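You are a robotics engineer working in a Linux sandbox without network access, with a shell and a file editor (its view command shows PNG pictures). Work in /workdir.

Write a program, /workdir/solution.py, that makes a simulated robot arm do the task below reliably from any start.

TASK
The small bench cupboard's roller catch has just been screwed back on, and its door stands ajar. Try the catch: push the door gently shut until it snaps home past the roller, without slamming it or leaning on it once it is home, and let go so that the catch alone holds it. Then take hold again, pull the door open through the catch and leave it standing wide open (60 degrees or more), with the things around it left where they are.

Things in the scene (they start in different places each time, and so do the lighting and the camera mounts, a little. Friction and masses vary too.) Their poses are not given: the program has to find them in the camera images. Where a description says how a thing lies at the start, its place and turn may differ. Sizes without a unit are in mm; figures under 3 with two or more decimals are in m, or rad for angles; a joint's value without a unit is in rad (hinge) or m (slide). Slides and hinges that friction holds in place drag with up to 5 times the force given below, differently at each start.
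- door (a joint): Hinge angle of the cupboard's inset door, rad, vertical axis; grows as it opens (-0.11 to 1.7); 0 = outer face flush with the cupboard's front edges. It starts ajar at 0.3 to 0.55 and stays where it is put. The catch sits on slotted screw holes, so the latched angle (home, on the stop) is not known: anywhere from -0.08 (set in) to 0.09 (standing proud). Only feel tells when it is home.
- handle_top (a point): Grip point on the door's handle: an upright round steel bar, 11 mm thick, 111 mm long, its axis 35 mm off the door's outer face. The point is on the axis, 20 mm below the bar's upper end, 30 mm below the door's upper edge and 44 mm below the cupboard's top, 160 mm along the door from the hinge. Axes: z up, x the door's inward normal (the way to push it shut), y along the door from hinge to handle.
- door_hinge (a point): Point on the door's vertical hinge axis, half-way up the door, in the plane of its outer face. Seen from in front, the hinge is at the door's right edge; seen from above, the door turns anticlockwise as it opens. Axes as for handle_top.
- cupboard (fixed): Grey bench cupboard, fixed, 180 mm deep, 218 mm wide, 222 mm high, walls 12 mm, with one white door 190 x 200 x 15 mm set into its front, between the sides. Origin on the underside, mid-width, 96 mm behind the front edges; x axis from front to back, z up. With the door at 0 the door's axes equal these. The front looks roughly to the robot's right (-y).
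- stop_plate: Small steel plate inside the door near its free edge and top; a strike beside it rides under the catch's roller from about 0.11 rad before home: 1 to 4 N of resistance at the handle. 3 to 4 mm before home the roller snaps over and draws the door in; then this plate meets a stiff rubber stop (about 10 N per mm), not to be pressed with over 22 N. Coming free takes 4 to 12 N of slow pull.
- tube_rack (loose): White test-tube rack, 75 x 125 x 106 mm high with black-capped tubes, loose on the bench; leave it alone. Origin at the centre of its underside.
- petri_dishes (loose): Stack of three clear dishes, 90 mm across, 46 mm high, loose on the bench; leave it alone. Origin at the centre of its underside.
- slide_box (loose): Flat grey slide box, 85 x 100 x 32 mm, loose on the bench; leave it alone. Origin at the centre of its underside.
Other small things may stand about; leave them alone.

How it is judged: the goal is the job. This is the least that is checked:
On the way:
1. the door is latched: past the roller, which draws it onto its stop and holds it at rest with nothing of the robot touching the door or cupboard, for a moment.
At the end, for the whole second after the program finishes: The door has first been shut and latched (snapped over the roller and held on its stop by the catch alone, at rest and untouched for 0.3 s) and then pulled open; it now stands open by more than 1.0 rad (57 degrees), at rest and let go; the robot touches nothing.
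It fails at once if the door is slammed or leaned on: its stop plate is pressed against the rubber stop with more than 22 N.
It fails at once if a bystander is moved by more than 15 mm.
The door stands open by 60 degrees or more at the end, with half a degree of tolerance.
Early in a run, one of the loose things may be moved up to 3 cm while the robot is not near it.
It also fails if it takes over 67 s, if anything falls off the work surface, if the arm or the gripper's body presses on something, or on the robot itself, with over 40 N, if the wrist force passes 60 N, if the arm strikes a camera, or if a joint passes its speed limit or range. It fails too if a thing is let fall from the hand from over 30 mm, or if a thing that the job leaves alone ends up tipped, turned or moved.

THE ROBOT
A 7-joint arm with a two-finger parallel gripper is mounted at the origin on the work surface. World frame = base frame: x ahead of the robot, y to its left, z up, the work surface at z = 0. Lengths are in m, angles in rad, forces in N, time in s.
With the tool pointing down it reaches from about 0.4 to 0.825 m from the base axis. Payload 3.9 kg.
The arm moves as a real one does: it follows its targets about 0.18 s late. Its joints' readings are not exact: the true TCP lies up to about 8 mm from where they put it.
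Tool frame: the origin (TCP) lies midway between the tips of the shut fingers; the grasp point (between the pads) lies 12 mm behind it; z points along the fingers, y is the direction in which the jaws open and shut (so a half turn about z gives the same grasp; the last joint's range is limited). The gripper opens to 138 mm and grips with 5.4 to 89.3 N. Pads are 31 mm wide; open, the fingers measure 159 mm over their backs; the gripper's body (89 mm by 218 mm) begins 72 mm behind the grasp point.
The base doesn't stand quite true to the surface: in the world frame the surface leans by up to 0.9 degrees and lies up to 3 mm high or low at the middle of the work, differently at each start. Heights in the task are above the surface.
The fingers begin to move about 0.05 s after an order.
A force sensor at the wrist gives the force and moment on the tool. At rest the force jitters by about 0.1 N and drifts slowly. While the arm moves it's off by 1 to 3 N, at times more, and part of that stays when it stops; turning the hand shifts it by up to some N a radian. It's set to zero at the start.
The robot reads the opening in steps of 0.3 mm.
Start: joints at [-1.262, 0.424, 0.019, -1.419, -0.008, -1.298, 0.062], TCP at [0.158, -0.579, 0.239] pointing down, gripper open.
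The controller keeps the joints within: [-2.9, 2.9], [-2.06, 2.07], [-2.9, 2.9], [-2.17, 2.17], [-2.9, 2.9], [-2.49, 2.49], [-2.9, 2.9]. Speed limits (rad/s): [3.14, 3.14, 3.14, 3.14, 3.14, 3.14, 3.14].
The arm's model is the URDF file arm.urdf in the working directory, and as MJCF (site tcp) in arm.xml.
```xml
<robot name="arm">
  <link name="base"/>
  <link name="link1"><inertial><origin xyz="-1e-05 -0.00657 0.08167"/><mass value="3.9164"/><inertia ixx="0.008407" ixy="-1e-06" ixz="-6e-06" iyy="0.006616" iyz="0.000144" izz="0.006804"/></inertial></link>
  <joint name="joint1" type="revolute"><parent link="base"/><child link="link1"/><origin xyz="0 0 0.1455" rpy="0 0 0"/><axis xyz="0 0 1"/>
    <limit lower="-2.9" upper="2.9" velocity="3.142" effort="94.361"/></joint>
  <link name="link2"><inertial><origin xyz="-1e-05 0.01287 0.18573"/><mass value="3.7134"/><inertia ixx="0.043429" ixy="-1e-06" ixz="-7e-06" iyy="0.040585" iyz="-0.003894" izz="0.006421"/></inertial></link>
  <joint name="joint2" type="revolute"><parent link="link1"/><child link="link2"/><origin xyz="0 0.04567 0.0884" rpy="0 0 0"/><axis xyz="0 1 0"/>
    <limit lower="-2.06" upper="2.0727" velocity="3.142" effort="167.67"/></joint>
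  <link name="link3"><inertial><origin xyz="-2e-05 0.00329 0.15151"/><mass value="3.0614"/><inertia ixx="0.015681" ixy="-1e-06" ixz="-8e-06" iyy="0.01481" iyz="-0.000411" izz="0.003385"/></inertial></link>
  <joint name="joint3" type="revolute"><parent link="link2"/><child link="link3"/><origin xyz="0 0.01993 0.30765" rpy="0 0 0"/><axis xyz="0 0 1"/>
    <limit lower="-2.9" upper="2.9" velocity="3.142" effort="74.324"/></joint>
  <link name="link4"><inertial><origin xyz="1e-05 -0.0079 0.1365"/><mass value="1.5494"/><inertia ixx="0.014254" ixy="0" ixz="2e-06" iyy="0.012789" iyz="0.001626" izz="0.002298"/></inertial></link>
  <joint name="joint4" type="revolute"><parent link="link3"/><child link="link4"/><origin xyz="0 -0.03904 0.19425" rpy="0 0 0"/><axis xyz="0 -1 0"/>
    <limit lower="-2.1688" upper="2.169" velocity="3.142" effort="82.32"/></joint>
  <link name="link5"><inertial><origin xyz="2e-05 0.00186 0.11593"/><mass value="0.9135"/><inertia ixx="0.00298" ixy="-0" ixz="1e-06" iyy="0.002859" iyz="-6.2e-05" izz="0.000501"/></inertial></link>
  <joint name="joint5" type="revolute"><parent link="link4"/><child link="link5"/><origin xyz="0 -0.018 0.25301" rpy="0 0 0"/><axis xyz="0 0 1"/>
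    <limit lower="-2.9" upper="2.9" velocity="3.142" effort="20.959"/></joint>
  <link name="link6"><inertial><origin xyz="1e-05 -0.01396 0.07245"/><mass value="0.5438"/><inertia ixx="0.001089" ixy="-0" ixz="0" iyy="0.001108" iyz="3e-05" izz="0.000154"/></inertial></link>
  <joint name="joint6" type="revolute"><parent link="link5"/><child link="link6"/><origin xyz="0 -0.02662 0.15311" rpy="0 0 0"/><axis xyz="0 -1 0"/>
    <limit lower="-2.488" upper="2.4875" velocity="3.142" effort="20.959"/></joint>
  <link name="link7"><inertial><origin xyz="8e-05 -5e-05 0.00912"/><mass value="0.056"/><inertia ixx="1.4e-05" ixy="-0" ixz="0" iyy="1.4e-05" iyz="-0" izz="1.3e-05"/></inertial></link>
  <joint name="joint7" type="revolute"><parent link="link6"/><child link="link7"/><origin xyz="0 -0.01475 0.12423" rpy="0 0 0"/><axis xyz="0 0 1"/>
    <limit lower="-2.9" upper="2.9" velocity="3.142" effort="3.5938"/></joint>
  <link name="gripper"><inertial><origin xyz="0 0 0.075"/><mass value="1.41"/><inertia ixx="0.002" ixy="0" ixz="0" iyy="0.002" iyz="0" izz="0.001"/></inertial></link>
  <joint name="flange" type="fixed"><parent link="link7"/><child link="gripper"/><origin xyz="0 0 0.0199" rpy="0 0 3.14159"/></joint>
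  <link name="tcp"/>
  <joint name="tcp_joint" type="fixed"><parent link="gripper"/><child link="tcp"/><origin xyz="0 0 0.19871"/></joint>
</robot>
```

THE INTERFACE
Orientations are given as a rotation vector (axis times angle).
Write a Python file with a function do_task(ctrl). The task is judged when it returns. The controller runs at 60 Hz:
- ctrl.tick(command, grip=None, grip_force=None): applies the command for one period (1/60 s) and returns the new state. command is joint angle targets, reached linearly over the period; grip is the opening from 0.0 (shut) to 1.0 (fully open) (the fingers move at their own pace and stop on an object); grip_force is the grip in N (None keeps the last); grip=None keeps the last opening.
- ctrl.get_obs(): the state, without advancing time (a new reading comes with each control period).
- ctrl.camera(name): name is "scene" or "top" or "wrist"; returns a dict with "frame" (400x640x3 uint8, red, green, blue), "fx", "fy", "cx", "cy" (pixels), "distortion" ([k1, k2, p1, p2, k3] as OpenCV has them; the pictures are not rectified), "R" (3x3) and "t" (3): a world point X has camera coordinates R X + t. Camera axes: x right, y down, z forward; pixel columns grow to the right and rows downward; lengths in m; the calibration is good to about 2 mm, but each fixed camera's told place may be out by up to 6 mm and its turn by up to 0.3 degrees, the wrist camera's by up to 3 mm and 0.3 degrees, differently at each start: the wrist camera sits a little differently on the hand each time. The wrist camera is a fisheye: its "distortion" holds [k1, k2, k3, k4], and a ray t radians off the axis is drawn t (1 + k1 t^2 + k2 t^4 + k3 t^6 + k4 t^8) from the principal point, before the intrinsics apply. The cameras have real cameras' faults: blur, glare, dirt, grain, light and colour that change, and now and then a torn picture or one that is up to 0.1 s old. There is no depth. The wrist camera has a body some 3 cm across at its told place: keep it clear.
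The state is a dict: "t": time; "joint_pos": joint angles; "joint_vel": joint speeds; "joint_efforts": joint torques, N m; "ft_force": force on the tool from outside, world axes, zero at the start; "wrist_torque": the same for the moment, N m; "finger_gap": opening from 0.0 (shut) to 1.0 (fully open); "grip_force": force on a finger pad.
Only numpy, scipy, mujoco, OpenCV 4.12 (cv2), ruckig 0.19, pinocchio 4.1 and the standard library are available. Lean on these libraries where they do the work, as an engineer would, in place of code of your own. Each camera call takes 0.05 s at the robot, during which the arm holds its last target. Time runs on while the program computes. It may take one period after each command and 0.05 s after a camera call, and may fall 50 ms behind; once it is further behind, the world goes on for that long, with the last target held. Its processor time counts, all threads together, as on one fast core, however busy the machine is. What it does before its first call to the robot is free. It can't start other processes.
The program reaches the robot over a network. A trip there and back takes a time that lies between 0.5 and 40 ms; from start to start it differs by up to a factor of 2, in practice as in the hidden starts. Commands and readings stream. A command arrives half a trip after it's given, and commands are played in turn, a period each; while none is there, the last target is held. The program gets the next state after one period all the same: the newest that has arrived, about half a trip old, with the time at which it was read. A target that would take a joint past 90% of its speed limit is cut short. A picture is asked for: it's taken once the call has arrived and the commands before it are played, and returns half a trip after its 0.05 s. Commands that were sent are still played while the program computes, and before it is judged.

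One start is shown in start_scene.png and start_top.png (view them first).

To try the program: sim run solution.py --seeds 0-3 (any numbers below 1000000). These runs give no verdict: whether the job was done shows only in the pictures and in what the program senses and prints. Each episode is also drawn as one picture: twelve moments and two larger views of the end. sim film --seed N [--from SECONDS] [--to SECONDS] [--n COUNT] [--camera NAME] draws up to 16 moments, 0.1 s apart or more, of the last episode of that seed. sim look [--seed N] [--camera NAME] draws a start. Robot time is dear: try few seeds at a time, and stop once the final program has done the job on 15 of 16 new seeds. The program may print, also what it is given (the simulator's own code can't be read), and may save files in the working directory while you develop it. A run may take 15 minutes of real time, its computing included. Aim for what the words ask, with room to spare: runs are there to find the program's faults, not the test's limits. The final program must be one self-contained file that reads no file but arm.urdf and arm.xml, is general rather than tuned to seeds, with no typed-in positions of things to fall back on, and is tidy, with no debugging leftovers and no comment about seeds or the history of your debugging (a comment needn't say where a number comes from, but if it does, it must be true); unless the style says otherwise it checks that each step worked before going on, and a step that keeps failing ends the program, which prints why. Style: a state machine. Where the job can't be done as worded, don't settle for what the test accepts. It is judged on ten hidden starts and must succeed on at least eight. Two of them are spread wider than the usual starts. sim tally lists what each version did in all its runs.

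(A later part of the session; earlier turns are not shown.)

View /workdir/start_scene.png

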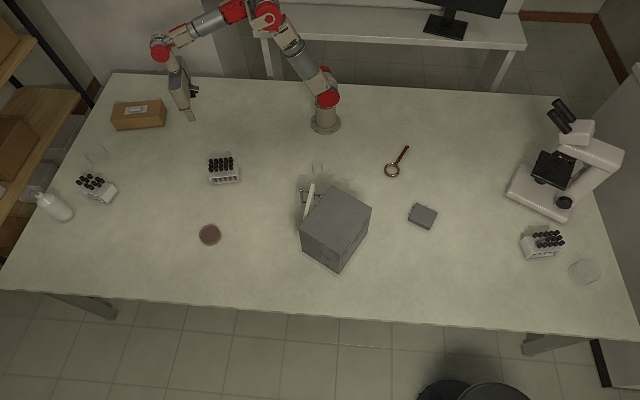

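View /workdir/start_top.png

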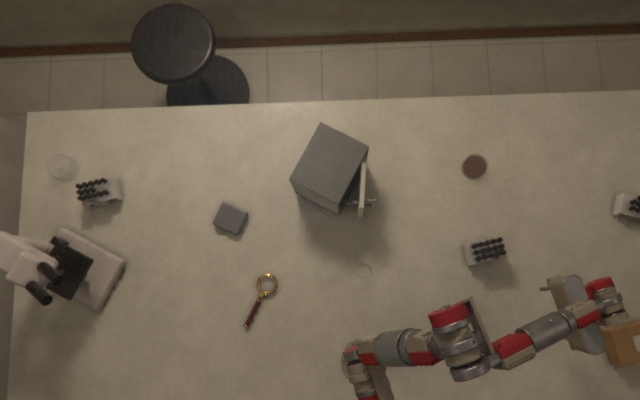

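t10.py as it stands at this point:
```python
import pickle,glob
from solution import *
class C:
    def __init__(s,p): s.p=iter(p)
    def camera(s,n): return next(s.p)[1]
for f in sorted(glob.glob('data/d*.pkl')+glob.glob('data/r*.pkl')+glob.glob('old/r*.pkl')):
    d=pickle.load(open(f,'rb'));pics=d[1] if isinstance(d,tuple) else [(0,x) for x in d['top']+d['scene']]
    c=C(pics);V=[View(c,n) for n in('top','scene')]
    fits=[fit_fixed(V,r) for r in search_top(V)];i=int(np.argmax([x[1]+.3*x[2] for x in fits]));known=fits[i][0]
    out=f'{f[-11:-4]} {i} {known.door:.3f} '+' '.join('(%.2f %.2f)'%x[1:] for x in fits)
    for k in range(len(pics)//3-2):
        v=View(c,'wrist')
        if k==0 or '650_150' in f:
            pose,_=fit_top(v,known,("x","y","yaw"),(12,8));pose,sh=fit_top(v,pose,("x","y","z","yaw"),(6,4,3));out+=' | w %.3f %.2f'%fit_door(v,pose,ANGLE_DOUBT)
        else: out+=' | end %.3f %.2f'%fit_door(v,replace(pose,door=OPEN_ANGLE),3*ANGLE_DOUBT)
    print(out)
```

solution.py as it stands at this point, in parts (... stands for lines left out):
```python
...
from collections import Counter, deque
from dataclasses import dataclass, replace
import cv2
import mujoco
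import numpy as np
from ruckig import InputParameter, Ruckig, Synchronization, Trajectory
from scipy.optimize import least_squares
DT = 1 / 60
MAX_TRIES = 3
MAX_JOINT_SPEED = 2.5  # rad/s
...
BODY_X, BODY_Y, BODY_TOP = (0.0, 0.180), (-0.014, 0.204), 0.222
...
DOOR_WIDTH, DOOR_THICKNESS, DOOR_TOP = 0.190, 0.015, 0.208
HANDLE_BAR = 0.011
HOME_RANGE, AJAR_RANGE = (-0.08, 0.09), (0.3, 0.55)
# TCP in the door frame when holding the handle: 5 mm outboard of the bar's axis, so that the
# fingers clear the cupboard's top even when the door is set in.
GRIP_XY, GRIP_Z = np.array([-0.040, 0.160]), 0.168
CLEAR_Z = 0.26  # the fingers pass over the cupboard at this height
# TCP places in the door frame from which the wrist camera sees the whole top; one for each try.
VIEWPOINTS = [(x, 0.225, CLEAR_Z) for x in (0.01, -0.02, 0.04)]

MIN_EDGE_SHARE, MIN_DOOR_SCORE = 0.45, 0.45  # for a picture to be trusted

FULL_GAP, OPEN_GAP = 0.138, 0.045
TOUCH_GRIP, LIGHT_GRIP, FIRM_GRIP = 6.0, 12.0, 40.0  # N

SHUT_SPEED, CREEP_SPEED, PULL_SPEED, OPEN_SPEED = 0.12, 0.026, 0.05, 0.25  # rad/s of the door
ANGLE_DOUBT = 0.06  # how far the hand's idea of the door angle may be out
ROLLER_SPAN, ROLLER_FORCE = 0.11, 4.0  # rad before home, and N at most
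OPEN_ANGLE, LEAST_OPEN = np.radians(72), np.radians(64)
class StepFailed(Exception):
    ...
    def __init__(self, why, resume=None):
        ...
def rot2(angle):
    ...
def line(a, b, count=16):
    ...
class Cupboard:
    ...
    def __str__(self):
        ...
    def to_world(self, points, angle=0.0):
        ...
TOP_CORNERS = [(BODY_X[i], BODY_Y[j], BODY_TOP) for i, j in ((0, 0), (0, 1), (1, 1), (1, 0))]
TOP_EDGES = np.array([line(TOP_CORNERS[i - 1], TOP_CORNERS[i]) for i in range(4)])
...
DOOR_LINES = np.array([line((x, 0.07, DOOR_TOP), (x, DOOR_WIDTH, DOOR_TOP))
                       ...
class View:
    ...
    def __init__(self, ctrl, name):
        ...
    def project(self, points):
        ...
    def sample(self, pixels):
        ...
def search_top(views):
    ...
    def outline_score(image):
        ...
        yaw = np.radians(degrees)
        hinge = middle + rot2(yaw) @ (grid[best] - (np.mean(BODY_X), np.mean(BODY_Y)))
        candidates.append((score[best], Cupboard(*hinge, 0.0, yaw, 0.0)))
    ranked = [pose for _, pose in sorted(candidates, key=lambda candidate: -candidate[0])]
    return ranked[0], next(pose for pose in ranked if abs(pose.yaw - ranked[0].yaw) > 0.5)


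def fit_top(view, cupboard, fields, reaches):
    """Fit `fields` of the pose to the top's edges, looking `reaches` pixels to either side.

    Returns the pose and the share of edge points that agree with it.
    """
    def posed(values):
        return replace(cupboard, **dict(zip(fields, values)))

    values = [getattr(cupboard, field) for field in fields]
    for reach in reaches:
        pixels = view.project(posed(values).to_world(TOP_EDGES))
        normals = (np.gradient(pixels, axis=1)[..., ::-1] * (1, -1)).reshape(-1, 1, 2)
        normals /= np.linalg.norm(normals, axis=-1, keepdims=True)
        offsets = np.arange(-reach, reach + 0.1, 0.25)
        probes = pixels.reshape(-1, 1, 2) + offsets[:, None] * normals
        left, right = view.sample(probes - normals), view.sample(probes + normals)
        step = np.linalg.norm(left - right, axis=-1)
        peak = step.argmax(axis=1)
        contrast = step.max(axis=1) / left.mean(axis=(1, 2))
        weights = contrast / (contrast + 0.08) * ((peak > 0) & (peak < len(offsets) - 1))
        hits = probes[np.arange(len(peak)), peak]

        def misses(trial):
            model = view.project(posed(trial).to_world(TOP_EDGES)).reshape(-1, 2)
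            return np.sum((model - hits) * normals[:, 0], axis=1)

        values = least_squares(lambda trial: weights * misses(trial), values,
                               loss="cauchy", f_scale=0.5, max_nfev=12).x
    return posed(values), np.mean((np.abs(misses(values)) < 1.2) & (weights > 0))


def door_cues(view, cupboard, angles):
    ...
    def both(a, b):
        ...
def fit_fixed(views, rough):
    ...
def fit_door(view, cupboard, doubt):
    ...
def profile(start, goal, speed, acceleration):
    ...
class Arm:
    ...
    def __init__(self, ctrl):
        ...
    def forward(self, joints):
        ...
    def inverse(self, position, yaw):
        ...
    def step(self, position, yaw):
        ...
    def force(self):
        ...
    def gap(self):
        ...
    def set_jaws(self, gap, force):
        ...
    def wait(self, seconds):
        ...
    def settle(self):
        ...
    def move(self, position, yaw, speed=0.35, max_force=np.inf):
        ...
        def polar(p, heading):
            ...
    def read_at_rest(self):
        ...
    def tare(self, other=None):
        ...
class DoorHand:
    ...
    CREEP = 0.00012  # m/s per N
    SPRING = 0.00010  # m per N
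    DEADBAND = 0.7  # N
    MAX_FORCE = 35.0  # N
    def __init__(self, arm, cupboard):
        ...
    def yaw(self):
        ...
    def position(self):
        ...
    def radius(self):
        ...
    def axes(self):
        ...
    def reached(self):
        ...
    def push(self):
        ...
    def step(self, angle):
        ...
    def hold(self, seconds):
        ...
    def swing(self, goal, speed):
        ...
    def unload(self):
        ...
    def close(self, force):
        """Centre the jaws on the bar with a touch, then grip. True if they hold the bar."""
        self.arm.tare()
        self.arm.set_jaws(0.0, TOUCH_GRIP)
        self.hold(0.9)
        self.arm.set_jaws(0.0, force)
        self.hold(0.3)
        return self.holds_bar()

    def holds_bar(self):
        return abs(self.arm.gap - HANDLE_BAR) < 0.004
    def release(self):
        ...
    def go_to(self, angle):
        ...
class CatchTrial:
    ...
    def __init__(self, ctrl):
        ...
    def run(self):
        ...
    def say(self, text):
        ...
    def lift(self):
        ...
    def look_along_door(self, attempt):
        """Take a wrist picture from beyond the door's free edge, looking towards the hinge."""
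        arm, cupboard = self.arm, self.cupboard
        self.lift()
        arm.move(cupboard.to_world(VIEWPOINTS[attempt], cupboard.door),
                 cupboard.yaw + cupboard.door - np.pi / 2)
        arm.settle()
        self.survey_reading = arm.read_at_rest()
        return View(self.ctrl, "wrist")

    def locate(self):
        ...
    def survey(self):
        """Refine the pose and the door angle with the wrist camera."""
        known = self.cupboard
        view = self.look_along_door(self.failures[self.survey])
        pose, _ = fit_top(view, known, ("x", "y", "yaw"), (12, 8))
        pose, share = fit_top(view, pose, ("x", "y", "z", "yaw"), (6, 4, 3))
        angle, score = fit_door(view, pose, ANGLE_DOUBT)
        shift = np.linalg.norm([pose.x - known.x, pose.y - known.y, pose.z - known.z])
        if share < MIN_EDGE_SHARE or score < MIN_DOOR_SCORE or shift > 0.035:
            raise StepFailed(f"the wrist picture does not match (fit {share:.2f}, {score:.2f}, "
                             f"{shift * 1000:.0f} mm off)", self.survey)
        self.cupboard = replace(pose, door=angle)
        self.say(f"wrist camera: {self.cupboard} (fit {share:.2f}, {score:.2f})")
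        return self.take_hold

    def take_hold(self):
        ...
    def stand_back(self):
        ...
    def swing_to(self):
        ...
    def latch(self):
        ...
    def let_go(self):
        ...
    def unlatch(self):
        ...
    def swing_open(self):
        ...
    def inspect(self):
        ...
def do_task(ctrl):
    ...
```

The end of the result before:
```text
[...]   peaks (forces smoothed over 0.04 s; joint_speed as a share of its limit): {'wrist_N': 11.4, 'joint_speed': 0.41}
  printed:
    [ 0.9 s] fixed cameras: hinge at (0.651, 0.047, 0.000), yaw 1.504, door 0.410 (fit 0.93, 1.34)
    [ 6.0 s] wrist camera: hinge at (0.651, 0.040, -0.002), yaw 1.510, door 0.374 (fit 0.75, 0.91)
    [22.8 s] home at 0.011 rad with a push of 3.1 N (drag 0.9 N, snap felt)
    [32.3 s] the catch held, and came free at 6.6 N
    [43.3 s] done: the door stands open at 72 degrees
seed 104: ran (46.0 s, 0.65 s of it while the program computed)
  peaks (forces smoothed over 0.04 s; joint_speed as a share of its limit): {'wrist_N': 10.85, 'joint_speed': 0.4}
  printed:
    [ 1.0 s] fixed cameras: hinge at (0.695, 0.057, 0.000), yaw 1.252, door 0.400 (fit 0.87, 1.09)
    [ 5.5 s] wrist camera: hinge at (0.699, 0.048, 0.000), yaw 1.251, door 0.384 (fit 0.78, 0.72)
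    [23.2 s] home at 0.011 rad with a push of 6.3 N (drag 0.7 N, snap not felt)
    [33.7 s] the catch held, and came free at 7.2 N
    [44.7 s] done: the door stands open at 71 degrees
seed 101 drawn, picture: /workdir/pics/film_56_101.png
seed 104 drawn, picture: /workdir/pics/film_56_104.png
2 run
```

```bash
cd /workdir; sim run solution.py --seeds 300-307
```

```text
seed 300: ran (47.36 s, 0.38 s of it while the program computed)
  peaks (forces smoothed over 0.04 s; joint_speed as a share of its limit): {'wrist_N': 15.29, 'joint_speed': 0.4}
  printed:
    [ 0.7 s] fixed cameras: hinge at (0.635, 0.091, 0.000), yaw 1.105, door 0.420 (fit 0.90, 1.70)
    [ 5.6 s] wrist camera: hinge at (0.637, 0.081, 0.001), yaw 1.101, door 0.420 (fit 0.78, 0.81)
    [25.1 s] home at -0.048 rad with a push of 2.8 N (drag 0.8 N, snap felt)
    [34.3 s] the catch held, and came free at 6.5 N
    [46.1 s] done: the door stands open at 70 degrees
seed 301: ran (46.72 s, 0.38 s of it while the program computed)
  peaks (forces smoothed over 0.04 s; joint_speed as a share of its limit): {'wrist_N': 10.26, 'joint_speed': 0.41}
  printed:
    [ 0.7 s] fixed cameras: hinge at (0.609, 0.115, 0.000), yaw 1.529, door 0.560 (fit 0.82, 1.27)
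    [ 5.0 s] wrist camera: hinge at (0.607, 0.108, -0.003), yaw 1.529, door 0.540 (fit 0.89, 1.11)
    [26.0 s] home at -0.063 rad with a push of 3.1 N (drag 1.0 N, snap felt)
    [34.1 s] the catch held, and came free at 6.9 N
    [45.4 s] done: the door stands open at 70 degrees
seed 302: ran (41.73 s, 0.43 s of it while the program computed)
  peaks (forces smoothed over 0.04 s; joint_speed as a share of its limit): {'wrist_N': 10.95, 'joint_speed': 0.41}
  printed:
    [ 0.8 s] fixed cameras: hinge at (0.678, 0.031, 0.000), yaw 1.496, door 0.370 (fit 0.91, 2.12)
    [ 5.2 s] wrist camera: hinge at (0.676, 0.025, -0.000), yaw 1.501, door 0.362 (fit 0.86, 0.83)
    [20.3 s] home at 0.044 rad with a push of 2.6 N (drag 0.6 N, snap felt)
    [29.5 s] the catch held, and came free at 5.2 N
    [40.4 s] done: the door stands open at 71 degrees
seed 303: ran (46.65 s, 0.45 s of it while the program computed)
  peaks (forces smoothed over 0.04 s; joint_speed as a share of its limit): {'wrist_N': 11.43, 'joint_speed': 0.41}
  printed:
    [ 0.8 s] fixed cameras: hinge at (0.696, 0.149, 0.000), yaw 1.740, door 0.365 (fit 0.95, 2.20)
    [ 5.9 s] wrist camera: hinge at (0.700, 0.147, -0.000), yaw 1.754, door 0.345 (fit 0.86, 1.59)
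    [24.8 s] home at -0.061 rad with a push of 2.3 N (drag 0.3 N, snap felt)
    [33.4 s] the catch held, and came free at 5.1 N
    [45.4 s] done: the door stands open at 72 degrees
seed 304: ran (43.15 s, 0.53 s of it while the program computed)
  peaks (forces smoothed over 0.04 s; joint_speed as a share of its limit): {'wrist_N': 13.98, 'joint_speed': 0.4}
  printed:
    [ 0.9 s] fixed cameras: hinge at (0.622, 0.158, 0.000), yaw 1.496, door 0.355 (fit 0.92, 2.35)
    [ 5.7 s] wrist camera: hinge at (0.627, 0.154, 0.001), yaw 1.493, door 0.347 (fit 0.95, 1.67)
    [21.0 s] home at 0.039 rad with a push of 2.6 N (drag 0.5 N, snap felt)
    [30.3 s] the catch held, and came free at 6.2 N
    [41.9 s] done: the door stands open at 72 degrees
seed 305: ran (47.63 s, 1.55 s of it while the program computed)
  peaks (forces smoothed over 0.04 s; joint_speed as a share of its limit): {'wrist_N': 3.07, 'joint_speed': 0.37}
  printed:
    [ 0.8 s] fixed cameras: hinge at (0.705, -0.021, 0.000), yaw 1.408, door 0.410 (fit 0.93, 1.31)
    [ 5.1 s] wrist camera: hinge at (0.722, -0.039, 0.001), yaw 1.410, door 0.426 (fit 0.58, 0.56)
    [12.0 s] take_hold failed: the jaws missed the handle
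    [18.6 s] fixed cameras: hinge at (0.705, -0.021, 0.000), yaw 1.409, door 0.405 (fit 0.93, 1.30)
    [22.2 s] wrist camera: hinge at (0.722, -0.040, 0.002), yaw 1.408, door 0.421 (fit 0.58, 0.51)
    [29.1 s] take_hold failed: the jaws missed the handle
    [35.7 s] fixed cameras: hinge at (0.705, -0.021, 0.000), yaw 1.407, door 0.405 (fit 0.93, 1.37)
    [39.4 s] wrist camera: hinge at (0.727, -0.039, 0.000), yaw 1.414, door 0.409 (fit 0.48, 0.49)
    [46.3 s] take_hold failed: the jaws missed the handle
    [46.3 s] giving up
seed 306: ran (47.67 s, 0.57 s of it while the program computed)
  peaks (forces smoothed over 0.04 s; joint_speed as a share of its limit): {'wrist_N': 10.92, 'joint_speed': 0.42}
  printed:
    [ 1.0 s] fixed cameras: hinge at (0.586, -0.058, 0.000), yaw 1.606, door 0.370 (fit 0.89, 2.04)
    [ 5.1 s] wrist camera: hinge at (0.586, -0.062, -0.000), yaw 1.605, door 0.378 (fit 0.91, 1.50)
    [25.0 s] home at -0.080 rad with a push of 2.6 N (drag 0.6 N, snap felt)
    [35.0 s] the catch held, and came free at 5.6 N
    [46.4 s] done: the door stands open at 72 degrees
seed 307: ran (43.28 s, 0.73 s of it while the program computed)
  peaks (forces smoothed over 0.04 s; joint_speed as a share of its limit): {'wrist_N': 14.67, 'joint_speed': 0.41}
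  printed:
    [ 1.1 s] fixed cameras: hinge at (0.715, 0.037, 0.000), yaw 1.574, door 0.445 (fit 0.96, 1.09)
    [ 5.3 s] wrist camera: hinge at (0.720, 0.021, -0.001), yaw 1.577, door 0.433 (fit 0.83, 1.11)
    [21.9 s] home at 0.037 rad with a push of 2.7 N (drag 0.7 N, snap felt)
    [31.1 s] the catch held, and came free at 6.1 N
    [42.0 s] done: the door stands open at 70 degrees
seed 300 drawn, picture: /workdir/pics/film_64_300.png
seed 301 drawn, picture: /workdir/pics/film_64_301.png
seed 302 drawn, picture: /workdir/pics/film_64_302.png
seed 303 drawn, picture: /workdir/pics/film_64_303.png
seed 304 drawn, picture: /workdir/pics/film_64_304.png
seed 305 drawn, picture: /workdir/pics/film_64_305.png
seed 306 drawn, picture: /workdir/pics/film_64_306.png
seed 307 drawn, picture: /workdir/pics/film_64_307.png
8 run
```

```bash
cd /workdir; mv data/r*.pkl old; (cat solution.py wrap.txt; echo "CatchTrial.take_hold=lambda s:None") > dev.py; sim run dev.py --seeds 305 | grep -v peaks; cat > t11.py <<'E'
import pickle,glob
from solution import *
class C:
    def __init__(s,p): s.p=iter(p)
    def camera(s,n): return next(s.p)[1]
c=C(pickle.load(open(glob.glob('data/r*.pkl')[0],'rb'))[1]);V=[View(c,n) for n in('top','scene')]
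known=fit_fixed(V,search_top(V)[0])[0];v=View(c,'wrist')
pose,_=fit_top(v,known,("x","y","yaw"),(12,8));pose,sh=fit_top(v,pose,("x","y","z","yaw"),(6,4,3))
im=v.image[20:250,140:400,::-1];im=cv2.resize(im*255/np.percentile(im,99.5),None,fx=3,fy=3).clip(0,255).astype(np.uint8);raw=im.copy()
for p,col in((known,(255,0,0)),(pose,(0,0,255))):
    for q in np.r_[v.project(p.to_world(TOP_EDGES)).reshape(-1,2),v.project(p.to_world(DOOR_LINES[1:3],p.door)).reshape(-1,2)]: cv2.circle(im,tuple(((q-[140,20]+.5)*3).astype(int)),2,col,-1)
cv2.imwrite('m.png',np.hstack([raw,im]))
E
python t11.py
```

View /workdir/m.png

```text
seed 305: ran (6.42 s, 0.43 s of it while the program computed)
  printed:
    [ 0.8 s] fixed cameras: hinge at (0.705, -0.021, 0.000), yaw 1.408, door 0.410 (fit 0.93, 1.31)
    [ 5.1 s] wrist camera: hinge at (0.722, -0.039, 0.001), yaw 1.410, door 0.426 (fit 0.58, 0.56)
    data/r721_141.pkl
seed 305 drawn, picture: /workdir/pics/film_65_305.png
1 run
```

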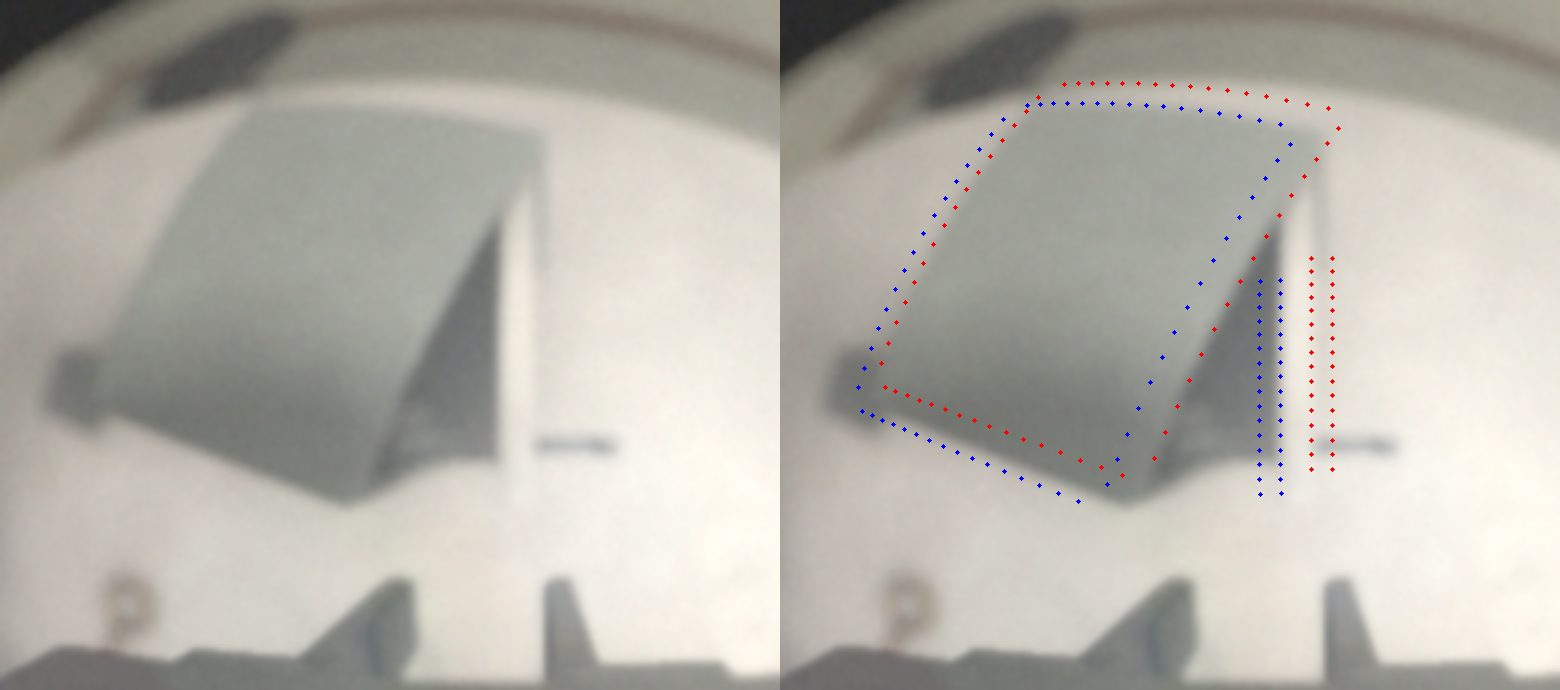

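```bash
cd /workdir; cp solution.py old/prev.py; cat > edit.py <<'E'
s=open('solution.py').read()
def rep(a,b):
    global s
    assert a in s,a
    s=s.replace(a,b)
rep('''def fit_top(view,''','''def edge_normals(pixels):
    """Unit normals, one per point, of edges given as rows of pixels."""
    normals = (np.gradient(pixels, axis=1)[..., ::-1] * (1, -1)).reshape(-1, 2)
    return normals / np.linalg.norm(normals, axis=-1, keepdims=True)


def shift_top(view, cupboard):
    """Slide the pose up to 24 mm each way to where all four edges of the top show at once."""
    ticks = np.linspace(-0.024, 0.024, 25)
    shifts = np.stack(np.meshgrid(ticks, ticks, [0.0]), axis=-1).reshape(-1, 1, 3)
    edges = cupboard.to_world(TOP_EDGES)
    normals = 2 * edge_normals(view.project(edges))
    pixels = view.project(edges.reshape(-1, 3) + shifts)
    step = np.linalg.norm(np.log(view.sample(pixels + normals) / view.sample(pixels - normals)), axis=-1)
    seen = (step / (step + 0.2)).reshape(len(shifts), len(edges), -1).mean(axis=-1)
    dx, dy, _ = shifts[np.argmax(seen.prod(axis=1)), 0]
    return replace(cupboard, x=cupboard.x + dx, y=cupboard.y + dy)


def fit_top(view,''')
rep('''        normals = (np.gradient(pixels, axis=1)[..., ::-1] * (1, -1)).reshape(-1, 1, 2)
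        normals /= np.linalg.norm(normals, axis=-1, keepdims=True)
''','''        normals = edge_normals(pixels)[:, None]
''')
rep('''        pose, _ = fit_top(view, known, ("x", "y", "yaw"), (12, 8))
        pose, share = fit_top(view, pose, ("x", "y", "z", "yaw"), (6, 4, 3))''','''        pose, share = fit_top(view, shift_top(view, known), ("x", "y", "z", "yaw"), (5, 4, 3))''')
rep("self.look_along_door(self.failures[self.survey])","self.look_along_door(self.failures[self.survey] + self.failures[self.take_hold])")
rep("VIEWPOINTS[attempt]","VIEWPOINTS[attempt % len(VIEWPOINTS)]")
rep("0.45, 0.45  #","0.6, 0.45  #")
rep('''        return self.holds_bar()

    def holds_bar(self):
''','')
open('solution.py','w').write(s)
E
python edit.py; cat > t12.py <<'E'
import pickle,glob,time
from solution import *
class C:
    def __init__(s,p): s.p=iter(p)
    def camera(s,n): return next(s.p)[1]
rng=np.random.default_rng(0)
for f in sorted(glob.glob('data/r*.pkl')+glob.glob('old/r*.pkl')):
    pics=pickle.load(open(f,'rb'))[1];c=C(pics);V=[View(c,n) for n in('top','scene')]
    known=fit_fixed(V,search_top(V)[0])[0]
    for k in range(3 if '650_150' in f else 1):
        v=View(c,'wrist');t=time.time()
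        fit=lambda kn:fit_top(v,shift_top(v,kn),("x","y","z","yaw"),(5,4,3))
        p,sh=fit(known);t=time.time()-t
        e=[]
        for _ in range(20):
            d=rng.uniform(-1,1,4)*[.018,.018,.007,.035];q,_=fit(replace(p,x=p.x+d[0],y=p.y+d[1],z=p.z+d[2],yaw=p.yaw+d[3]))
            e.append(np.linalg.norm(q.to_world([*GRIP_XY,0],p.door)-p.to_world([*GRIP_XY,0],p.door))*1e3)
        print(f[-11:-4],p,'share %.2f'%sh,'door %.3f %.2f'%fit_door(v,p,ANGLE_DOUBT),'worst perturbed %.1f mm, %.2fs'%(max(e),t))
E
python t12.py
```

```text
721_141 hinge at (0.707, -0.035, -0.003), yaw 1.410, door 0.410 share 0.72 door 0.390 0.84 worst perturbed 0.7 mm, 0.03s
574_208 hinge at (0.574, 0.204, -0.000), yaw 2.083, door 0.330 share 0.89 door 0.326 1.35 worst perturbed 0.4 mm, 0.03s
588_181 hinge at (0.588, 0.122, -0.001), yaw 1.811, door 0.370 share 0.80 door 0.354 1.48 worst perturbed 0.6 mm, 0.03s
624_108 hinge at (0.624, -0.012, -0.002), yaw 1.087, door 0.390 share 0.80 door 0.386 1.38 worst perturbed 1.2 mm, 0.03s
650_150 hinge at (0.650, 0.042, -0.002), yaw 1.507, door 0.410 share 0.81 door 0.394 0.85 worst perturbed 0.6 mm, 0.03s
650_150 hinge at (0.651, 0.041, -0.002), yaw 1.510, door 0.410 share 0.77 door 0.390 0.61 worst perturbed 0.8 mm, 0.03s
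650_150 hinge at (0.650, 0.042, -0.002), yaw 1.513, door 0.410 share 0.81 door 0.430 0.49 worst perturbed 0.9 mm, 0.03s
661_178 hinge at (0.661, 0.080, 0.004), yaw 1.786, door 0.315 share 0.84 door 0.299 1.03 worst perturbed 0.9 mm, 0.02s
667_104 hinge at (0.668, 0.013, 0.005), yaw 1.046, door 0.510 share 0.80 door 0.506 1.44 worst perturbed 0.5 mm, 0.02s
668_107 hinge at (0.668, -0.002, 0.004), yaw 1.076, door 0.570 share 0.83 door 0.538 1.44 worst perturbed 0.8 mm, 0.03s
686_118 hinge at (0.686, 0.050, 0.000), yaw 1.189, door 0.525 share 0.81 door 0.533 1.52 worst perturbed 0.4 mm, 0.03s
695_148 hinge at (0.695, 0.005, -0.002), yaw 1.488, door 0.550 share 0.86 door 0.542 0.99 worst perturbed 0.7 mm, 0.02s
698_125 hinge at (0.698, 0.047, 0.000), yaw 1.250, door 0.400 share 0.75 door 0.376 0.78 worst perturbed 1.8 mm, 0.04s
```

```bash
cd /workdir; sim run solution.py --seeds 305,400-407 | grep -v drawn
```

```text
seed 305: ran (41.32 s, 0.43 s of it while the program computed)
  peaks (forces smoothed over 0.04 s; joint_speed as a share of its limit): {'wrist_N': 14.2, 'joint_speed': 0.41}
  printed:
    [ 0.8 s] fixed cameras: hinge at (0.705, -0.021, 0.000), yaw 1.408, door 0.410 (fit 0.93, 1.31)
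    [ 5.1 s] wrist camera: hinge at (0.707, -0.035, -0.003), yaw 1.410, door 0.390 (fit 0.72, 0.84)
    [20.2 s] home at 0.059 rad with a push of 2.6 N (drag 0.6 N, snap felt)
    [29.1 s] the catch held, and came free at 5.6 N
    [40.0 s] done: the door stands open at 70 degrees
seed 400: ran (44.63 s, 0.47 s of it while the program computed)
  peaks (forces smoothed over 0.04 s; joint_speed as a share of its limit): {'wrist_N': 11.54, 'joint_speed': 0.41}
  printed:
    [ 0.9 s] fixed cameras: hinge at (0.686, 0.096, 0.000), yaw 1.559, door 0.555 (fit 0.98, 1.34)
    [ 5.3 s] wrist camera: hinge at (0.686, 0.083, 0.004), yaw 1.558, door 0.551 (fit 0.91, 1.10)
    [22.9 s] home at 0.031 rad with a push of 2.9 N (drag 0.9 N, snap felt)
    [32.4 s] the catch held, and came free at 6.3 N
    [43.3 s] done: the door stands open at 70 degrees
seed 401: ran (48.03 s, 0.35 s of it while the program computed)
  peaks (forces smoothed over 0.04 s; joint_speed as a share of its limit): {'wrist_N': 14.88, 'joint_speed': 0.4}
  printed:
    [ 0.7 s] fixed cameras: hinge at (0.681, 0.081, 0.000), yaw 1.361, door 0.435 (fit 0.92, 1.29)
    [ 5.3 s] wrist camera: hinge at (0.681, 0.074, 0.003), yaw 1.348, door 0.439 (fit 0.69, 1.09)
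    [25.5 s] home at -0.053 rad with a push of 3.0 N (drag 0.7 N, snap felt)
    [35.4 s] the catch held, and came free at 6.3 N
    [46.7 s] done: the door stands open at 70 degrees
seed 402: ran (47.94 s, 0.59 s of it while the program computed)
  peaks (forces smoothed over 0.04 s; joint_speed as a share of its limit): {'wrist_N': 11.51, 'joint_speed': 0.41}
  printed:
    [ 0.9 s] fixed cameras: hinge at (0.588, 0.216, 0.000), yaw 1.804, door 0.440 (fit 0.89, 1.88)
    [ 6.6 s] wrist camera: hinge at (0.595, 0.212, -0.004), yaw 1.804, door 0.444 (fit 0.95, 1.55)
    [26.6 s] home at -0.061 rad with a push of 3.1 N (drag 1.1 N, snap felt)
    [35.1 s] the catch held, and came free at 6.9 N
    [46.6 s] done: the door stands open at 72 degrees
seed 403: ran (46.05 s, 0.45 s of it while the program computed)
  peaks (forces smoothed over 0.04 s; joint_speed as a share of its limit): {'wrist_N': 14.84, 'joint_speed': 0.41}
  printed:
    [ 0.8 s] fixed cameras: hinge at (0.668, 0.198, 0.000), yaw 1.861, door 0.360 (fit 0.92, 1.42)
    [ 5.7 s] wrist camera: hinge at (0.671, 0.195, -0.001), yaw 1.859, door 0.376 (fit 0.77, 0.87)
    [22.8 s] home at 0.006 rad with a push of 2.3 N (drag 0.3 N, snap felt)
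    [32.8 s] the catch held, and came free at 6.1 N
    [44.8 s] done: the door stands open at 70 degrees
seed 404: ran (44.63 s, 0.42 s of it while the program computed)
  peaks (forces smoothed over 0.04 s; joint_speed as a share of its limit): {'wrist_N': 20.11, 'joint_speed': 0.4}
  printed:
    [ 0.8 s] fixed cameras: hinge at (0.622, -0.090, 0.000), yaw 0.878, door 0.385 (fit 0.81, 1.96)
    [ 5.3 s] wrist camera: hinge at (0.623, -0.105, 0.001), yaw 0.875, door 0.389 (fit 0.69, 1.13)
    [22.0 s] home at 0.004 rad with a push of 3.3 N (drag 1.0 N, snap felt)
    [31.6 s] the catch held, and came free at 5.9 N
    [43.3 s] done: the door stands open at 70 degrees
seed 405: ran (45.66 s, 0.5 s of it while the program computed)
  peaks (forces smoothed over 0.04 s; joint_speed as a share of its limit): {'wrist_N': 17.13, 'joint_speed': 0.41}
  printed:
    [ 0.9 s] fixed cameras: hinge at (0.697, 0.122, 0.000), yaw 1.986, door 0.375 (fit 0.91, 2.15)
    [ 5.2 s] wrist camera: hinge at (0.705, 0.117, -0.001), yaw 1.978, door 0.371 (fit 0.78, 1.08)
    [22.8 s] home at -0.018 rad with a push of 2.9 N (drag 0.8 N, snap felt)
    [32.6 s] the catch held, and came free at 6.9 N
    [44.4 s] done: the door stands open at 68 degrees
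seed 406: ran (47.04 s, 0.42 s of it while the program computed)
  peaks (forces smoothed over 0.04 s; joint_speed as a share of its limit): {'wrist_N': 21.13, 'joint_speed': 0.41}
  printed:
    [ 0.8 s] fixed cameras: hinge at (0.665, 0.044, 0.000), yaw 1.385, door 0.460 (fit 0.90, 1.88)
    [ 5.2 s] wrist camera: hinge at (0.669, 0.037, -0.001), yaw 1.378, door 0.468 (fit 0.89, 1.55)
    [24.8 s] home at -0.063 rad with a push of 2.5 N (drag 0.4 N, snap felt)
    [34.4 s] the catch held, and came free at 6.1 N
    [45.7 s] done: the door stands open at 73 degrees
seed 407: ran (41.26 s, 0.49 s of it while the program computed)
  peaks (forces smoothed over 0.04 s; joint_speed as a share of its limit): {'wrist_N': 14.36, 'joint_speed': 0.41}
  printed:
    [ 0.9 s] fixed cameras: hinge at (0.621, 0.133, 0.000), yaw 1.681, door 0.400 (fit 0.87, 1.31)
    [ 5.4 s] wrist camera: hinge at (0.625, 0.130, -0.002), yaw 1.678, door 0.400 (fit 0.72, 0.84)
    [19.4 s] home at 0.073 rad with a push of 3.1 N (drag 0.6 N, snap felt)
    [28.5 s] the catch held, and came free at 6.5 N
    [40.0 s] done: the door stands open at 73 degrees
9 run
```

```bash
cd /workdir; sim run solution.py --seeds 408-415 | grep -v drawn; sim tally; python -c "
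import cv2,glob,numpy as np
ims=[cv2.resize(cv2.imread(glob.glob(f'pics/film_*_{s}.png')[-1])[675:],(800,300)) for s in range(400,416)]
ims=[np.hstack([i[:200,80:280],i[:,500:750][30:230]]) for i in ims]
cv2.imwrite('m.png',np.vstack([np.hstack(ims[i:i+4]) for i in range(0,16,4)]))"
```

View /workdir/m.png

```text
seed 408: ran (44.9 s, 0.44 s of it while the program computed)
  peaks (forces smoothed over 0.04 s; joint_speed as a share of its limit): {'wrist_N': 11.52, 'joint_speed': 0.41}
  printed:
    [ 0.8 s] fixed cameras: hinge at (0.613, 0.164, 0.000), yaw 1.758, door 0.465 (fit 0.86, 1.53)
    [ 5.3 s] wrist camera: hinge at (0.616, 0.158, -0.000), yaw 1.767, door 0.449 (fit 0.81, 1.14)
    [22.7 s] home at 0.007 rad with a push of 3.5 N (drag 1.3 N, snap felt)
    [32.6 s] the catch held, and came free at 6.2 N
    [43.6 s] done: the door stands open at 73 degrees
seed 409: ran (41.78 s, 0.45 s of it while the program computed)
  peaks (forces smoothed over 0.04 s; joint_speed as a share of its limit): {'wrist_N': 13.75, 'joint_speed': 0.41}
  printed:
    [ 0.8 s] fixed cameras: hinge at (0.702, -0.035, 0.000), yaw 1.773, door 0.360 (fit 0.91, 1.62)
    [ 4.9 s] wrist camera: hinge at (0.704, -0.043, -0.002), yaw 1.778, door 0.356 (fit 0.86, 1.53)
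    [20.3 s] home at 0.036 rad with a push of 3.1 N (drag 1.0 N, snap felt)
    [29.6 s] the catch held, and came free at 5.8 N
    [40.5 s] done: the door stands open at 72 degrees
seed 410: ran (42.11 s, 0.46 s of it while the program computed)
  peaks (forces smoothed over 0.04 s; joint_speed as a share of its limit): {'wrist_N': 17.06, 'joint_speed': 0.4}
  printed:
    [ 0.8 s] fixed cameras: hinge at (0.690, 0.103, 0.000), yaw 1.150, door 0.330 (fit 0.84, 1.91)
    [ 5.7 s] wrist camera: hinge at (0.691, 0.089, 0.003), yaw 1.139, door 0.318 (fit 0.75, 1.44)
    [21.1 s] home at 0.003 rad with a push of 2.7 N (drag 0.2 N, snap felt)
    [29.7 s] the catch held, and came free at 7.3 N
    [40.8 s] done: the door stands open at 72 degrees
seed 411: ran (46.6 s, 0.48 s of it while the program computed)
  peaks (forces smoothed over 0.04 s; joint_speed as a share of its limit): {'wrist_N': 9.96, 'joint_speed': 0.41}
  printed:
    [ 0.8 s] fixed cameras: hinge at (0.616, 0.117, 0.000), yaw 1.541, door 0.310 (fit 0.87, 1.10)
    [ 6.3 s] wrist camera: hinge at (0.624, 0.107, -0.001), yaw 1.542, door 0.318 (fit 0.91, 0.94)
    [25.2 s] home at -0.059 rad with a push of 2.7 N (drag 0.7 N, snap felt)
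    [34.0 s] the catch held, and came free at 6.6 N
    [45.3 s] done: the door stands open at 72 degrees
seed 412: ran (43.87 s, 0.42 s of it while the program computed)
  peaks (forces smoothed over 0.04 s; joint_speed as a share of its limit): {'wrist_N': 17.72, 'joint_speed': 0.4}
  printed:
    [ 0.8 s] fixed cameras: hinge at (0.671, 0.110, 0.000), yaw 1.359, door 0.310 (fit 0.86, 1.56)
    [ 5.5 s] wrist camera: hinge at (0.677, 0.098, 0.003), yaw 1.344, door 0.310 (fit 0.69, 0.94)
    [22.6 s] home at -0.028 rad with a push of 2.4 N (drag 0.3 N, snap felt)
    [30.8 s] the catch held, and came free at 7.3 N
    [42.6 s] done: the door stands open at 70 degrees
seed 413: ran (47.98 s, 0.47 s of it while the program computed)
  peaks (forces smoothed over 0.04 s; joint_speed as a share of its limit): {'wrist_N': 13.95, 'joint_speed': 0.4}
  printed:
    [ 0.8 s] fixed cameras: hinge at (0.602, 0.159, 0.000), yaw 1.263, door 0.370 (fit 0.90, 1.07)
    [ 5.8 s] wrist camera: hinge at (0.593, 0.151, 0.007), yaw 1.243, door 0.366 (fit 0.72, 0.89)
    [25.3 s] home at -0.064 rad with a push of 2.4 N (drag 0.3 N, snap felt)
    [34.8 s] the catch held, and came free at 6.2 N
    [46.7 s] done: the door stands open at 72 degrees
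seed 414: ran (44.58 s, 0.46 s of it while the program computed)
  peaks (forces smoothed over 0.04 s; joint_speed as a share of its limit): {'wrist_N': 14.62, 'joint_speed': 0.41}
  printed:
    [ 0.8 s] fixed cameras: hinge at (0.692, 0.032, 0.000), yaw 1.520, door 0.425 (fit 0.98, 1.93)
    [ 5.1 s] wrist camera: hinge at (0.691, 0.030, -0.001), yaw 1.517, door 0.429 (fit 0.88, 1.39)
    [22.2 s] home at -0.001 rad with a push of 2.6 N (drag 0.6 N, snap felt)
    [31.6 s] the catch held, and came free at 7.2 N
    [43.3 s] done: the door stands open at 72 degrees
seed 415: ran (46.06 s, 0.38 s of it while the program computed)
  peaks (forces smoothed over 0.04 s; joint_speed as a share of its limit): {'wrist_N': 12.47, 'joint_speed': 0.41}
  printed:
    [ 0.7 s] fixed cameras: hinge at (0.645, 0.035, 0.000), yaw 1.455, door 0.505 (fit 0.91, 2.05)
    [ 5.0 s] wrist camera: hinge at (0.645, 0.031, -0.002), yaw 1.454, door 0.489 (fit 0.80, 0.93)
    [24.7 s] home at -0.057 rad with a push of 2.7 N (drag 0.7 N, snap felt)
    [33.5 s] the catch held, and came free at 7.1 N
    [44.8 s] done: the door stands open at 71 degrees
8 run
version 1, dump.py: 32 runs, on seeds 0-7,200-223; peak wrist force 3 N, highest fall 0 mm, largest shift of a thing to be left alone 0 mm
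version 2, probe.py: 4 runs, on seeds 0-3; peak wrist force 3 N, highest fall 0 mm, largest shift of a thing to be left alone 0 mm
version 3, dev.py: 2 runs, on seeds 0-1; peak wrist force 20 N, highest fall 0 mm, largest shift of a thing to be left alone 1 mm
version 4, dev.py: 2 runs, on seeds 0-1; peak wrist force 15 N, highest fall 0 mm, largest shift of a thing to be left alone 1 mm
version 5, dev.py: 6 runs, on seeds 2-7; peak wrist force 18 N, highest fall 0 mm, largest shift of a thing to be left alone 1 mm
version 6, solution.py: 6 runs, on seeds 100-105; peak wrist force 19 N, highest fall 0 mm, largest shift of a thing to be left alone 1 mm
version 7, dev.py: 2 runs, on seeds 101,104; peak wrist force 19 N, highest fall 0 mm, largest shift of a thing to be left alone 1 mm
version 8, solution.py: 10 runs, on seeds 101,104,300-307; peak wrist force 15 N, highest fall 0 mm, largest shift of a thing to be left alone 1 mm
version 9, dev.py: 1 runs, on seeds 305; peak wrist force 3 N, highest fall 0 mm, largest shift of a thing to be left alone 0 mm
version 10, solution.py as it stands: 17 runs, on seeds 305,400-415; peak wrist force 21 N, highest fall 0 mm, largest shift of a thing to be left alone 1 mm
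```

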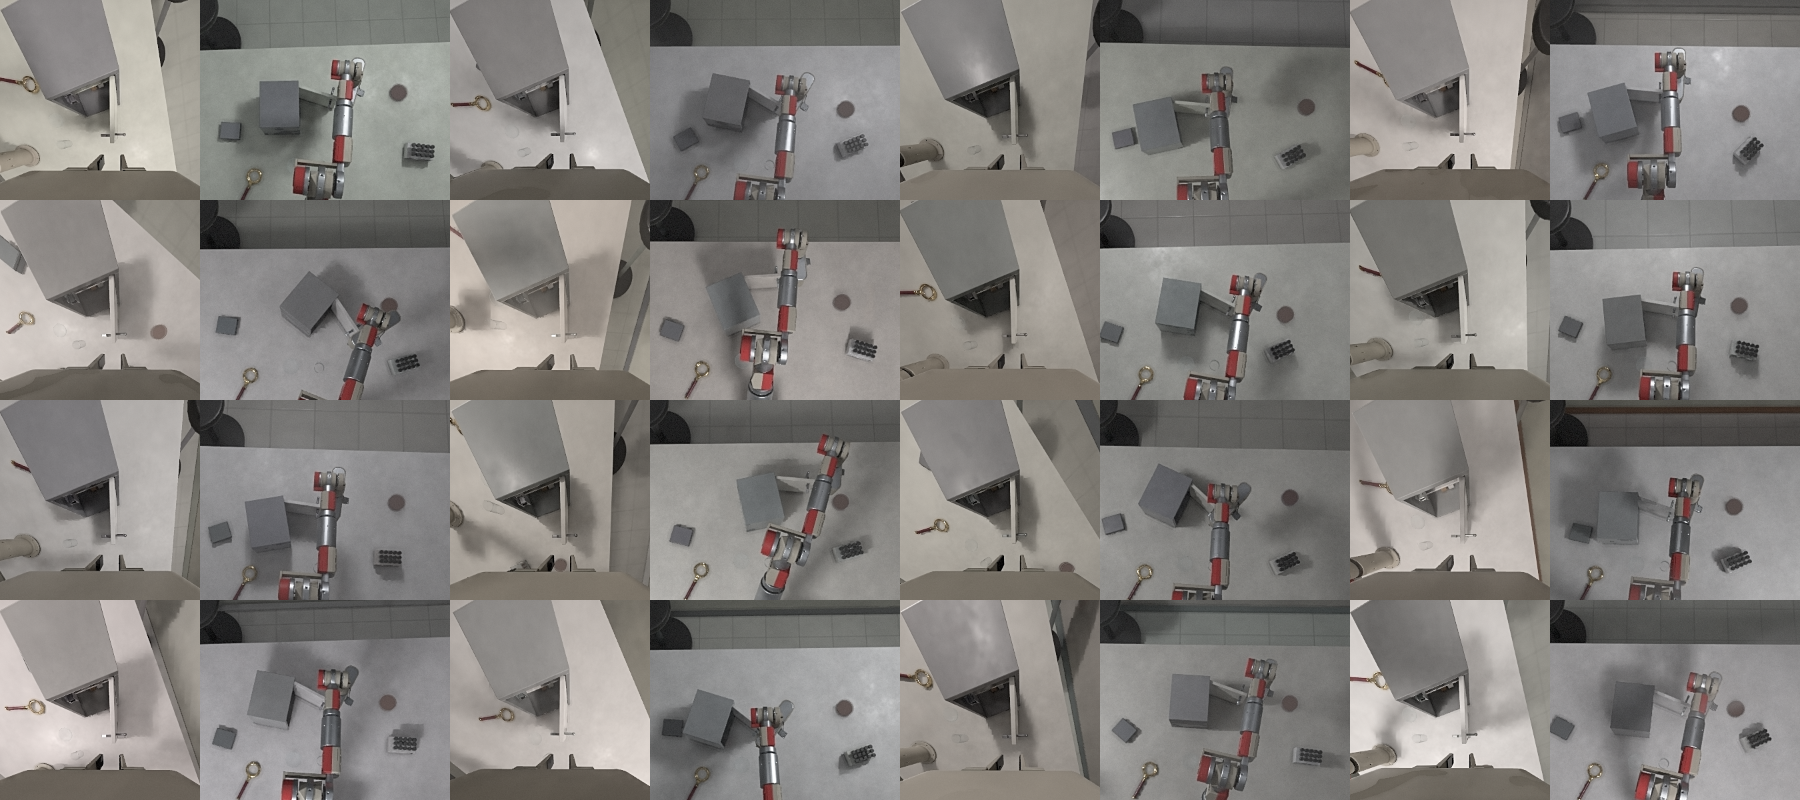

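```bash
cd /workdir; rm -rf a.py t[0-9]*.py vis.py mot.py body.py probe.py dump.py dev.py edit.py plot.py reach.py wrap.txt m.png data old __pycache__; ls; sim tally | tail -1
```

```text
arm.urdf
arm.xml
pics
solution.py
start_scene.png
start_top.png
version 10, solution.py as it stands: 17 runs, on seeds 305,400-415; peak wrist force 21 N, highest fall 0 mm, largest shift of a thing to be left alone 1 mm
```

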